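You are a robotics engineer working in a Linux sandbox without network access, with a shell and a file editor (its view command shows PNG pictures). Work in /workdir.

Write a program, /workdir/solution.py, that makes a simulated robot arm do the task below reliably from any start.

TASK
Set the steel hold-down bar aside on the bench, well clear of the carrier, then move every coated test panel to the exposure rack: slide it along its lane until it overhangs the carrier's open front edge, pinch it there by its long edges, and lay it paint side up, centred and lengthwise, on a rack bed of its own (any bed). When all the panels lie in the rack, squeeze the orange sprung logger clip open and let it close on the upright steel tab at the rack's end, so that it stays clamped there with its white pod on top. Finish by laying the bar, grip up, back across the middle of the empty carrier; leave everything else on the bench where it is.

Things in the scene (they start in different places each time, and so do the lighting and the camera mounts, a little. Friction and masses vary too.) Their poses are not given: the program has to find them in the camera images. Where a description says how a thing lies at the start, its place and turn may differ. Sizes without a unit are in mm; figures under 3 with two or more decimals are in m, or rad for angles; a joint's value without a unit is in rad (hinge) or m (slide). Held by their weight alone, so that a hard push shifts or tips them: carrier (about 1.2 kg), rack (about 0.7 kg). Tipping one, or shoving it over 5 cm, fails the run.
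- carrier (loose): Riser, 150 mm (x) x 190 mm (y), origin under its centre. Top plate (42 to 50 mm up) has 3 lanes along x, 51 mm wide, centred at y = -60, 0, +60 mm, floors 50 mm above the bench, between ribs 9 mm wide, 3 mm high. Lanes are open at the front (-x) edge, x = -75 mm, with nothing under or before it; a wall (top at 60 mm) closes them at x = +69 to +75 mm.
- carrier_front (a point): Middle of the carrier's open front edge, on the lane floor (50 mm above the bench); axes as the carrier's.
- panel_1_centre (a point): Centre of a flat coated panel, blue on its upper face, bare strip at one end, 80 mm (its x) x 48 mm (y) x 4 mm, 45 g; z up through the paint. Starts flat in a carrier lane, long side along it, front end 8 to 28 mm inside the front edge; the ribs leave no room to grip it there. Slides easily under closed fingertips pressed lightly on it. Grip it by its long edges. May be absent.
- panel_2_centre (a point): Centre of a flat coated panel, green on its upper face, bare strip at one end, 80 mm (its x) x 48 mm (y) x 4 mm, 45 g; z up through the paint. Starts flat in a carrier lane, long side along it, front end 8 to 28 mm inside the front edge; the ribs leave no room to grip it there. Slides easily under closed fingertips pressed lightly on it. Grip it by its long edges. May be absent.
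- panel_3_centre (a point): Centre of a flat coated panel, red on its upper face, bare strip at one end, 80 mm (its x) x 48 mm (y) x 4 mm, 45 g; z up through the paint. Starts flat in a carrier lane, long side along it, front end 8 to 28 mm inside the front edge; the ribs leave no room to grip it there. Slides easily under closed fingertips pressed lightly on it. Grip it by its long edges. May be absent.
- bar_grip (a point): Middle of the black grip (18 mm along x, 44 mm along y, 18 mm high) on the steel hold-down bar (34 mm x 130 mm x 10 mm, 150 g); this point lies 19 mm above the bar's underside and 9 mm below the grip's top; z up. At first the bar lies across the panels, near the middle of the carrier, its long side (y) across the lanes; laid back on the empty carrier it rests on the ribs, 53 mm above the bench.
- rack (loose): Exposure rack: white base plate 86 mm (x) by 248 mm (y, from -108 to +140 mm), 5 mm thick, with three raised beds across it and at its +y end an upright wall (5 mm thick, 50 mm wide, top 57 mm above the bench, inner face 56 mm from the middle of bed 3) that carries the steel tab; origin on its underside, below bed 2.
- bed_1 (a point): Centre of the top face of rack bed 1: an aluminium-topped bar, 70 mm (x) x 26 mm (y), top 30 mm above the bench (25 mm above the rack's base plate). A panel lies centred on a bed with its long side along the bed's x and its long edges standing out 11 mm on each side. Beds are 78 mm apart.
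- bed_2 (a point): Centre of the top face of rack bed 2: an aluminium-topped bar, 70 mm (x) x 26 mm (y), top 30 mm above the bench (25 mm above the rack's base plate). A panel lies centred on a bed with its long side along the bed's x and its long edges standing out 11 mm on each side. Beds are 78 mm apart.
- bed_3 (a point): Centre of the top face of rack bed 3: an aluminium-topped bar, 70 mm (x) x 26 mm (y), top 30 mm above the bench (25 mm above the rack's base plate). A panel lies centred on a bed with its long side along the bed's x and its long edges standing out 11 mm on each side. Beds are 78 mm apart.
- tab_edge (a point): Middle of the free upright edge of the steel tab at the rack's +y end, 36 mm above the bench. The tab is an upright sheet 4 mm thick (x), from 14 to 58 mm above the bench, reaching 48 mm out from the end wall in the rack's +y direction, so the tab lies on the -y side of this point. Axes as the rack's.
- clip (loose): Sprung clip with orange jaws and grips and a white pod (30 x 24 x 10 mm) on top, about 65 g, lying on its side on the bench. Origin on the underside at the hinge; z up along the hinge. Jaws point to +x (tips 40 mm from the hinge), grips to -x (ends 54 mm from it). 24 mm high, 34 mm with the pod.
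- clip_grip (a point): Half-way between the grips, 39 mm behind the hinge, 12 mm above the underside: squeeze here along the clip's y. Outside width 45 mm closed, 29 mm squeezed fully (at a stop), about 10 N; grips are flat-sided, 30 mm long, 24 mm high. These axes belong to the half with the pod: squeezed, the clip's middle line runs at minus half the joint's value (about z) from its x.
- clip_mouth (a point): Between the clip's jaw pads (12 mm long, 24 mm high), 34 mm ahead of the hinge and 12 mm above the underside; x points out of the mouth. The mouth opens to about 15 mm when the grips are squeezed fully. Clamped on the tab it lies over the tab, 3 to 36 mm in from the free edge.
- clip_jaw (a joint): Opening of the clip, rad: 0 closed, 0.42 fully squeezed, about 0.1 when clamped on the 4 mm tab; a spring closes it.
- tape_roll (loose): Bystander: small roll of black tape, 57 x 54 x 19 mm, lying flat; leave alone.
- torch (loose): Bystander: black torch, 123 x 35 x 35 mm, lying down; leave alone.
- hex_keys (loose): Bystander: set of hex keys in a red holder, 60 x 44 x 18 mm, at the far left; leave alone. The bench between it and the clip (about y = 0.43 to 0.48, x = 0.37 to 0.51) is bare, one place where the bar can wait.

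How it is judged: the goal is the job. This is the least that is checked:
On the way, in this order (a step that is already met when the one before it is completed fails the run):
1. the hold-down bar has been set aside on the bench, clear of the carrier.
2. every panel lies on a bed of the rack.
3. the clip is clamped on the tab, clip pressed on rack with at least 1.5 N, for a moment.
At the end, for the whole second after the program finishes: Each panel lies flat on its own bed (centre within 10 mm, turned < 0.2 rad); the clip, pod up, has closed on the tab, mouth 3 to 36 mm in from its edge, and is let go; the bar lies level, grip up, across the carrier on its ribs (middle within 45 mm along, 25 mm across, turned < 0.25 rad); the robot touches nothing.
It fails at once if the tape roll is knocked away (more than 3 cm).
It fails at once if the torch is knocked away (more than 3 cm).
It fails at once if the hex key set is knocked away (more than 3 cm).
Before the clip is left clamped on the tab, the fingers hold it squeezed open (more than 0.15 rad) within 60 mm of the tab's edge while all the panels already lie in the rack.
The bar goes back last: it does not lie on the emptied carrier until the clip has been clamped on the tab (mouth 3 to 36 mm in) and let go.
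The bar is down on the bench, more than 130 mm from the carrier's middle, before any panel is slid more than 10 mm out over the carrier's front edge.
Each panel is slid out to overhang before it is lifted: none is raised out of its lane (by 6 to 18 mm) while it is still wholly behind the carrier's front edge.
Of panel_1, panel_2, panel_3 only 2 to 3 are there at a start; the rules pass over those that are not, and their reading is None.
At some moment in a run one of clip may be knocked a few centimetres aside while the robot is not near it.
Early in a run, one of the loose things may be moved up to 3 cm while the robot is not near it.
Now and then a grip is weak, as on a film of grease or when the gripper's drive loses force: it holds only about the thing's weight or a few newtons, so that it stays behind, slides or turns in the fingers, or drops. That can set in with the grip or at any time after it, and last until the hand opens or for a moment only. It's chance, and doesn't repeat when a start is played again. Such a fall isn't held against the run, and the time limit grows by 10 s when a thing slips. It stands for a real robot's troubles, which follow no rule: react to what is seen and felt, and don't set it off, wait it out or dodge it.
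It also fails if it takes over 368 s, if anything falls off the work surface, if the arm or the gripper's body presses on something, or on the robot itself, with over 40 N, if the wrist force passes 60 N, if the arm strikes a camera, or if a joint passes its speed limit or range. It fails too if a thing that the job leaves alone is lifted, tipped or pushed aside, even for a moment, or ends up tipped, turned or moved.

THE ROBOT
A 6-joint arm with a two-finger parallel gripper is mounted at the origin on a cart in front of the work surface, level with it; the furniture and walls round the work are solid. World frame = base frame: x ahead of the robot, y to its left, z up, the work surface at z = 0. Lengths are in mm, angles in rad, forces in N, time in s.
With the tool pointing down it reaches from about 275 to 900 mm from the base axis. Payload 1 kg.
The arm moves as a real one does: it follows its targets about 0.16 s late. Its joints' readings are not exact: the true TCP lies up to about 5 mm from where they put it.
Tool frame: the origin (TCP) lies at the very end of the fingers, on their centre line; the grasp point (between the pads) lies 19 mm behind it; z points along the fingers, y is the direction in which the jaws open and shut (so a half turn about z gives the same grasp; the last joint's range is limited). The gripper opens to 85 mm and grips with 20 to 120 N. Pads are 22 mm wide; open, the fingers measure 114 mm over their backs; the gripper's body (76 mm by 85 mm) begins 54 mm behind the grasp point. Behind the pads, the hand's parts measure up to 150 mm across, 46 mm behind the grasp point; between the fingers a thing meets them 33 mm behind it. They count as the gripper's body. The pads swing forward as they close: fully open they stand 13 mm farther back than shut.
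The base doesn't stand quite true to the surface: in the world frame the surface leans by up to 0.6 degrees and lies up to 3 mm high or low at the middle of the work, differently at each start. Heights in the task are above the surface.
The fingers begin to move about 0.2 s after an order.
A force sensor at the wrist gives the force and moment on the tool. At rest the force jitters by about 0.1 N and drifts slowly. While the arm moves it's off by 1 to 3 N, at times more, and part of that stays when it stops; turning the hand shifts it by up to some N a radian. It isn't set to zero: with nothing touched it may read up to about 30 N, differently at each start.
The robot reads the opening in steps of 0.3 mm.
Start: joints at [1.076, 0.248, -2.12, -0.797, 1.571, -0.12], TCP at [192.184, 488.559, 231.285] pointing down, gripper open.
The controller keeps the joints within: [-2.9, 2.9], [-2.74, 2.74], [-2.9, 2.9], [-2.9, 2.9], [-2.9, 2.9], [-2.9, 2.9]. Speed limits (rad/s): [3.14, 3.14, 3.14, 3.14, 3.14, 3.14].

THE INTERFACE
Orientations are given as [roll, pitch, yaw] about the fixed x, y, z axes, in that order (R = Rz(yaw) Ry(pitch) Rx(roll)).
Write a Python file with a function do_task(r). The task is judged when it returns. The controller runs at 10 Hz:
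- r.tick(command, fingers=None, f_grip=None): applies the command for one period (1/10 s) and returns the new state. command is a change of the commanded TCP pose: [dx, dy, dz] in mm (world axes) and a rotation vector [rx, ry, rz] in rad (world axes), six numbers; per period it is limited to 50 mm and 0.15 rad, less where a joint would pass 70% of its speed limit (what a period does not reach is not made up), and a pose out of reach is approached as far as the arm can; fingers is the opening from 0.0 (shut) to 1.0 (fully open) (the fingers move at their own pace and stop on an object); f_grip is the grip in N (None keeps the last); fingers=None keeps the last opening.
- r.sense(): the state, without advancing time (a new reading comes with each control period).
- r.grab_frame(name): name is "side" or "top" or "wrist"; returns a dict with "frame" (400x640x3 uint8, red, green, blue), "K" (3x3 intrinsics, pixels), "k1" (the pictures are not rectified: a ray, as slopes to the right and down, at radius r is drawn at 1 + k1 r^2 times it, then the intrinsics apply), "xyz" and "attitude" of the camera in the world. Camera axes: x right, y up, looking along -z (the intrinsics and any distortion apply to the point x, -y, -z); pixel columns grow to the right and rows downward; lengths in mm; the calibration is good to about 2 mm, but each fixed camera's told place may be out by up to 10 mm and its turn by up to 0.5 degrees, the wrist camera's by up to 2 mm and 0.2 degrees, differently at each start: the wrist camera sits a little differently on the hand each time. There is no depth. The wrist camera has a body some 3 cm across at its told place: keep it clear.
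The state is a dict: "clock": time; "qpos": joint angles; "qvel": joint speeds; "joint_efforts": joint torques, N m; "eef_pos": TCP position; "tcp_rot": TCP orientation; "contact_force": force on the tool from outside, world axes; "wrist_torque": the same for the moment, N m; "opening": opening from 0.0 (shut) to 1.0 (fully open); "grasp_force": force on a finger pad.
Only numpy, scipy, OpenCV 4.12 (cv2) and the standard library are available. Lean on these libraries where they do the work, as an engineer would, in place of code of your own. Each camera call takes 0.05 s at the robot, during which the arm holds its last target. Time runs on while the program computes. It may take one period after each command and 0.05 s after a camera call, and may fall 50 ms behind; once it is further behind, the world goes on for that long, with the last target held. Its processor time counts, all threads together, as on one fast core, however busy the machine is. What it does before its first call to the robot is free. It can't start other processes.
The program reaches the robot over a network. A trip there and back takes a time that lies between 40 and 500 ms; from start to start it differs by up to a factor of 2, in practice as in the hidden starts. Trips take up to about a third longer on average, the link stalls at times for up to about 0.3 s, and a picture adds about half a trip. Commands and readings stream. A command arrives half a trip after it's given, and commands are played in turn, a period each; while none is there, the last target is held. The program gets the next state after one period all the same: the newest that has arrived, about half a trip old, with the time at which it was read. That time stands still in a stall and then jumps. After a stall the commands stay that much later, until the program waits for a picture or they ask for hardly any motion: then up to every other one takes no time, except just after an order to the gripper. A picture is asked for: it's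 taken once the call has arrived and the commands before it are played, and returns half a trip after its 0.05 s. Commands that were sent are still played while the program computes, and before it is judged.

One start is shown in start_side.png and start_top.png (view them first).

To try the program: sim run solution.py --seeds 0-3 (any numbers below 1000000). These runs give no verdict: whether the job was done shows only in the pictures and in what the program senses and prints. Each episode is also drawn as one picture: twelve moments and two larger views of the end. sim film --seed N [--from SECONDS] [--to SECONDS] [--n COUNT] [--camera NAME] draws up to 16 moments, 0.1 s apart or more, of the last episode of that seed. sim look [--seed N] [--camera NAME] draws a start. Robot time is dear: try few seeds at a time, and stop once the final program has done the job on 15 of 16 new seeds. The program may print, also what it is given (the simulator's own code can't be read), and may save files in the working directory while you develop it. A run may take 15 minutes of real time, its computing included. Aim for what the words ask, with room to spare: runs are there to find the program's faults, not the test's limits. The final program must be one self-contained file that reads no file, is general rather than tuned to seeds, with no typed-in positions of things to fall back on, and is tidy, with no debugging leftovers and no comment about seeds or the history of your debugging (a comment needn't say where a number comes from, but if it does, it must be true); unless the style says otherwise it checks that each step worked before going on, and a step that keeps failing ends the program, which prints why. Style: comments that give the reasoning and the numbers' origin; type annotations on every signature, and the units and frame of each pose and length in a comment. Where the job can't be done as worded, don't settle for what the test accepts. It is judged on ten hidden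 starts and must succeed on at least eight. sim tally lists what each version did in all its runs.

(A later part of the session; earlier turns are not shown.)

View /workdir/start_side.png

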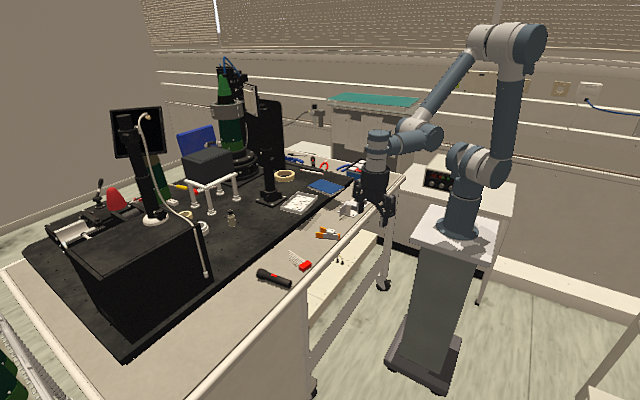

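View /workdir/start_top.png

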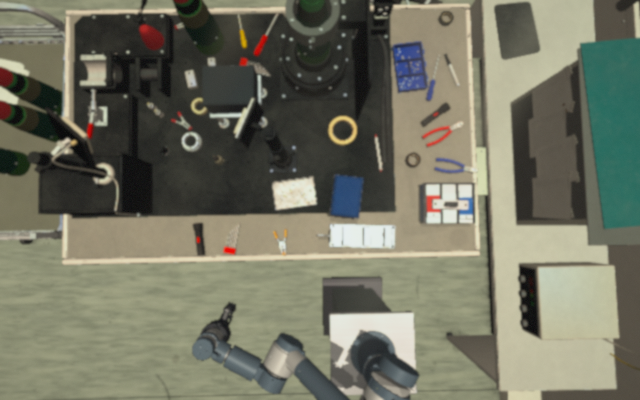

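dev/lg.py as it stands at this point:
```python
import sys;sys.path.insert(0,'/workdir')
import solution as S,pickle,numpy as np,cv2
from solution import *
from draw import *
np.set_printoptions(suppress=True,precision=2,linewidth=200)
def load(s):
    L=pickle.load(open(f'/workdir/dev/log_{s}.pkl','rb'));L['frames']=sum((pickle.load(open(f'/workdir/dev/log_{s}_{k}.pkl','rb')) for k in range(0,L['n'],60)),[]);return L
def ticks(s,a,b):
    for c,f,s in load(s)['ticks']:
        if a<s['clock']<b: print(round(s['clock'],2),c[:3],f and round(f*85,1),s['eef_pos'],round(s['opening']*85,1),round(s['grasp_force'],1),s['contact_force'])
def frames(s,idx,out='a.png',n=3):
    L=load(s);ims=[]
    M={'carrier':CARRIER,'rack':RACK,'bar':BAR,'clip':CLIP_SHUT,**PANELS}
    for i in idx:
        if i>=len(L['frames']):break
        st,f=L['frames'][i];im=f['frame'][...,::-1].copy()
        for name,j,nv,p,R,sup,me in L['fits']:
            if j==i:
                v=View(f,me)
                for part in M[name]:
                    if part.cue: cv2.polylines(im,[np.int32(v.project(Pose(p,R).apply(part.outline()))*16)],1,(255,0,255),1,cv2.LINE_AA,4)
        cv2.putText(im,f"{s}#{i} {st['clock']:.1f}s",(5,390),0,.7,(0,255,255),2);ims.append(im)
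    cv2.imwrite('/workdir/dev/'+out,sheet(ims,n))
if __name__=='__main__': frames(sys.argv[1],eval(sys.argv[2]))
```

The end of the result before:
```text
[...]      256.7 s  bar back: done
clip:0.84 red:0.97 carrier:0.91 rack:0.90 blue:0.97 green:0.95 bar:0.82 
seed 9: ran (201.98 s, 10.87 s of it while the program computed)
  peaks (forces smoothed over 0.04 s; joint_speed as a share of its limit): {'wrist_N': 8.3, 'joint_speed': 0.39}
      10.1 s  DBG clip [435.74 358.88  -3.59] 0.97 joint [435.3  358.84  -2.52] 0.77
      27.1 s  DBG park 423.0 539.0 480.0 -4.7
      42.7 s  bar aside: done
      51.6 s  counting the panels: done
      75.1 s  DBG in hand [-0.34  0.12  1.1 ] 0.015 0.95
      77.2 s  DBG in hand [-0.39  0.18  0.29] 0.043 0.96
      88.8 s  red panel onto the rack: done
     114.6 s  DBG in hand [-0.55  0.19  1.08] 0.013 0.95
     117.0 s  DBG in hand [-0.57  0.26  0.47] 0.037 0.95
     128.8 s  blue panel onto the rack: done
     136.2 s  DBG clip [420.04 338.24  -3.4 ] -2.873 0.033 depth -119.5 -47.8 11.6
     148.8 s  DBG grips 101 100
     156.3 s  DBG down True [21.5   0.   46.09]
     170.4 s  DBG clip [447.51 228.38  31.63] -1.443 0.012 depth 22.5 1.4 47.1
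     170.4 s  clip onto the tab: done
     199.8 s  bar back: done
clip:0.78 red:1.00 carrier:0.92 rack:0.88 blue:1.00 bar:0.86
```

```bash
cd /workdir; grep drawn dev/out_[5679].txt; cd dev; python3 -c "
from lg import *
ticks(7,147.5,158)" | awk 'NR%2==0'; grep "fit#.* bar" out_5.txt
```

```bash
cd /workdir; cp $(ls -t pics/film_*_7.png | head -1) dev/a.png
```

View /workdir/dev/a.png

```text
dev/out_5.txt:seed 5 drawn, picture: /workdir/pics/film_19_5.png
dev/out_6.txt:seed 6 drawn, picture: /workdir/pics/film_20_6.png
dev/out_7.txt:seed 7 drawn, picture: /workdir/pics/film_22_7.png
dev/out_9.txt:seed 9 drawn, picture: /workdir/pics/film_21_9.png
147.64 [0. 0. 0.] None [ 467.93 -276.24   33.05] 62.0 0.0 [ 1.37 -6.72 -0.02]
147.84 [0. 0. 0.] None [ 468.13 -276.38   32.97] 62.0 0.0 [ 1.35 -6.55 -0.03]
148.04 [0. 0. 0.] None [ 468.12 -276.37   32.81] 62.0 0.0 [ 1.43 -6.55  0.18]
148.24 [0. 0. 0.] None [ 468.43 -276.63   33.08] 46.3 41.0 [ 1.53 -6.87  1.15]
148.4 [0. 0. 0.] None [ 468.43 -276.63   33.07] 46.3 41.0 [ 1.39 -6.62  1.02]
148.63 [0. 0. 0.] None [ 468.43 -276.63   33.06] 46.3 41.1 [ 1.42 -6.66  1.25]
148.84 [-0.    0.    0.99] None [ 468.44 -276.63   33.  ] 46.3 41.1 [ 0.99 -6.45  2.2 ]
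149.03 [-0.    0.    0.99] None [ 468.42 -276.66   32.96] 46.3 41.1 [ 1.34 -6.6   1.72]
149.22 [ 0.   -0.    3.58] None [ 467.97 -276.4    32.67] 47.8 2.8 [ 1.61 -7.16  0.14]
149.43 [0.   0.   7.87] None [ 468.33 -276.63   35.57] 47.8 2.4 [ 1.62 -6.77 -0.12]
149.63 [0. 0. 0.] None [ 468.56 -276.74   42.24] 46.0 43.2 [ 1.59 -6.44 -0.76]
149.83 [0. 0. 0.] None [ 468.96 -276.93   56.37] 46.0 43.2 [ 1.42 -6.77  0.09]
150.4 [0. 0. 0.] None [ 468.07 -276.29   59.46] 46.0 43.2 [ 1.48 -6.45 -0.33]
150.62 [0. 0. 0.] None [ 468.1  -276.3    59.55] 46.0 43.2 [ 1.41 -6.56 -0.47]
150.82 [ 0.   0.  -0.8] None [ 468.09 -276.32   59.57] 46.0 43.2 [ 1.36 -6.46 -0.39]
151.01 [ 0.   0.  -0.8] None [ 468.1  -276.32   59.57] 46.0 43.2 [ 1.38 -6.62 -0.48]
151.22 [ 0.   0.  -0.8] None [ 468.01 -276.25   58.95] 46.0 43.2 [ 1.28 -6.7  -0.32]
151.4 [ 0.   0.  -0.8] None [ 467.93 -276.18   56.72] 46.0 43.2 [ 1.55 -6.8  -0.35]
151.61 [ 0.   0.  -0.8] None [ 467.87 -276.13   54.64] 46.0 43.2 [ 1.41 -6.76 -0.18]
151.81 [ 0.   0.  -0.8] None [ 467.81 -276.1    52.92] 46.0 43.2 [ 1.26 -6.62 -0.29]
152.01 [ 0.   0.  -0.8] None [ 467.74 -276.04   51.27] 46.0 43.2 [ 1.63 -6.55 -0.4 ]
152.2 [ 0.   0.  -0.8] None [ 467.67 -275.98   49.69] 46.0 43.2 [ 1.3  -6.6  -0.33]
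152.42 [ 0.   0.  -0.8] None [ 467.55 -275.9    47.89] 46.0 43.2 [ 1.38 -6.64 -0.45]
152.62 [ 0.   0.  -0.8] None [ 467.97 -276.2    46.54] 46.0 43.2 [ 1.37 -6.36 -0.32]
152.79 [ 0.   0.  -0.8] None [ 468.02 -276.34   45.19] 46.0 43.2 [ 1.32 -6.55 -0.2 ]
153.02 [ 0.   0.  -0.8] None [ 468.07 -276.35   43.42] 46.0 43.2 [ 1.45 -6.48 -0.33]
153.2 [ 0.   0.  -0.8] None [ 468.09 -276.38   41.96] 46.0 43.2 [ 1.28 -6.72 -0.42]
153.42 [ 0.   0.  -0.8] None [ 467.94 -276.55   40.2 ] 46.0 43.2 [ 1.47 -6.57 -0.33]
153.62 [ 0.   0.  -0.8] None [ 468.05 -276.59   38.68] 46.0 43.3 [ 1.11 -6.59  0.6 ]
153.82 [ 0.   0.  -0.8] None [ 469.08 -277.27   38.35] 46.0 43.7 [ 0.01 -5.94  5.86]
154.0 [ 0.   0.  -0.8] None [ 470.03 -277.93   38.08] 46.0 44.1 [-0.61 -5.34 10.39]
154.22 [0.   0.   5.75] None [ 471.18 -278.77   37.85] 46.0 44.5 [-2.12 -4.41 15.75]
154.42 [0. 0. 0.] None [ 472.04 -279.41   37.71] 46.0 44.8 [-3.02 -4.24 19.43]
154.6 [0. 0. 0.] None [ 471.14 -278.77   38.28] 46.0 43.7 [ 1.77 -7.05  6.31]
154.82 [0. 0. 0.] None [ 470.31 -278.17   38.38] 46.0 43.6 [ 2.11 -7.26  4.78]
155.01 [0. 0. 0.] None [ 469.33 -277.48   38.4 ] 46.0 43.6 [ 2.38 -7.14  4.79]
155.18 [0. 0. 0.] None [ 468.75 -277.09   38.4 ] 46.0 43.7 [ 2.33 -7.45  5.  ]
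155.41 [0. 0. 0.] None [ 468.57 -276.98   38.39] 46.0 43.7 [ 2.33 -7.25  4.96]
155.6 [0. 0. 0.] None [ 468.55 -276.97   38.38] 46.0 43.7 [ 2.51 -7.26  5.4 ]
155.82 [0. 0. 0.] None [ 468.56 -276.95   38.38] 46.0 43.7 [ 2.42 -7.4   5.33]
156.02 [0. 0. 0.] None [ 468.56 -276.95   38.37] 46.0 43.7 [ 2.49 -7.28  5.22]
156.22 [0. 0. 0.] None [ 468.55 -276.95   38.37] 46.0 43.7 [ 2.43 -7.24  5.43]
156.41 [0. 0. 0.] None [ 468.57 -276.96   38.38] 46.0 43.7 [ 2.48 -7.23  5.35]
156.62 [0. 0. 0.] None [ 468.55 -276.96   38.37] 46.0 43.7 [ 2.5  -7.28  5.42]
156.81 [0. 0. 0.] 46.0 [ 468.55 -276.96   38.37] 46.0 43.7 [ 2.49 -7.22  5.41]
157.01 [0. 0. 0.] 54.0 [ 468.55 -276.96   38.37] 46.0 43.7 [ 2.43 -7.32  5.34]
157.19 [0. 0. 0.] 62.0 [ 468.55 -276.95   38.37] 46.0 43.7 [ 2.48 -7.36  5.3 ]
157.38 [0. 0. 0.] None [ 465.85 -274.95   36.07] 53.4 0.0 [ 1.45 -6.6   0.45]
157.61 [0. 0. 0.] None [ 465.89 -275.01   36.06] 62.0 0.0 [ 1.9  -6.76  0.02]
157.79 [-0.    0.    0.99] None [ 465.7  -274.84   35.85] 62.0 0.0 [ 1.19 -6.53 -0.17]
      16.3 s     fit#5 bar [ 510.8  -212.57   46.85] yaw -0.251 tilt 0.014 sup 0.85
      43.3 s     fit#8 bar [446.34 460.33  -1.87] yaw 1.569 tilt 0.009 sup 0.96
     204.4 s     fit#48 bar [446.29 460.23  -1.8 ] yaw 1.570 tilt 0.003 sup 0.98
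     230.9 s     fit#50 bar [ 517.12 -213.32   45.56] yaw -0.213 tilt 0.020 sup 0.65
```

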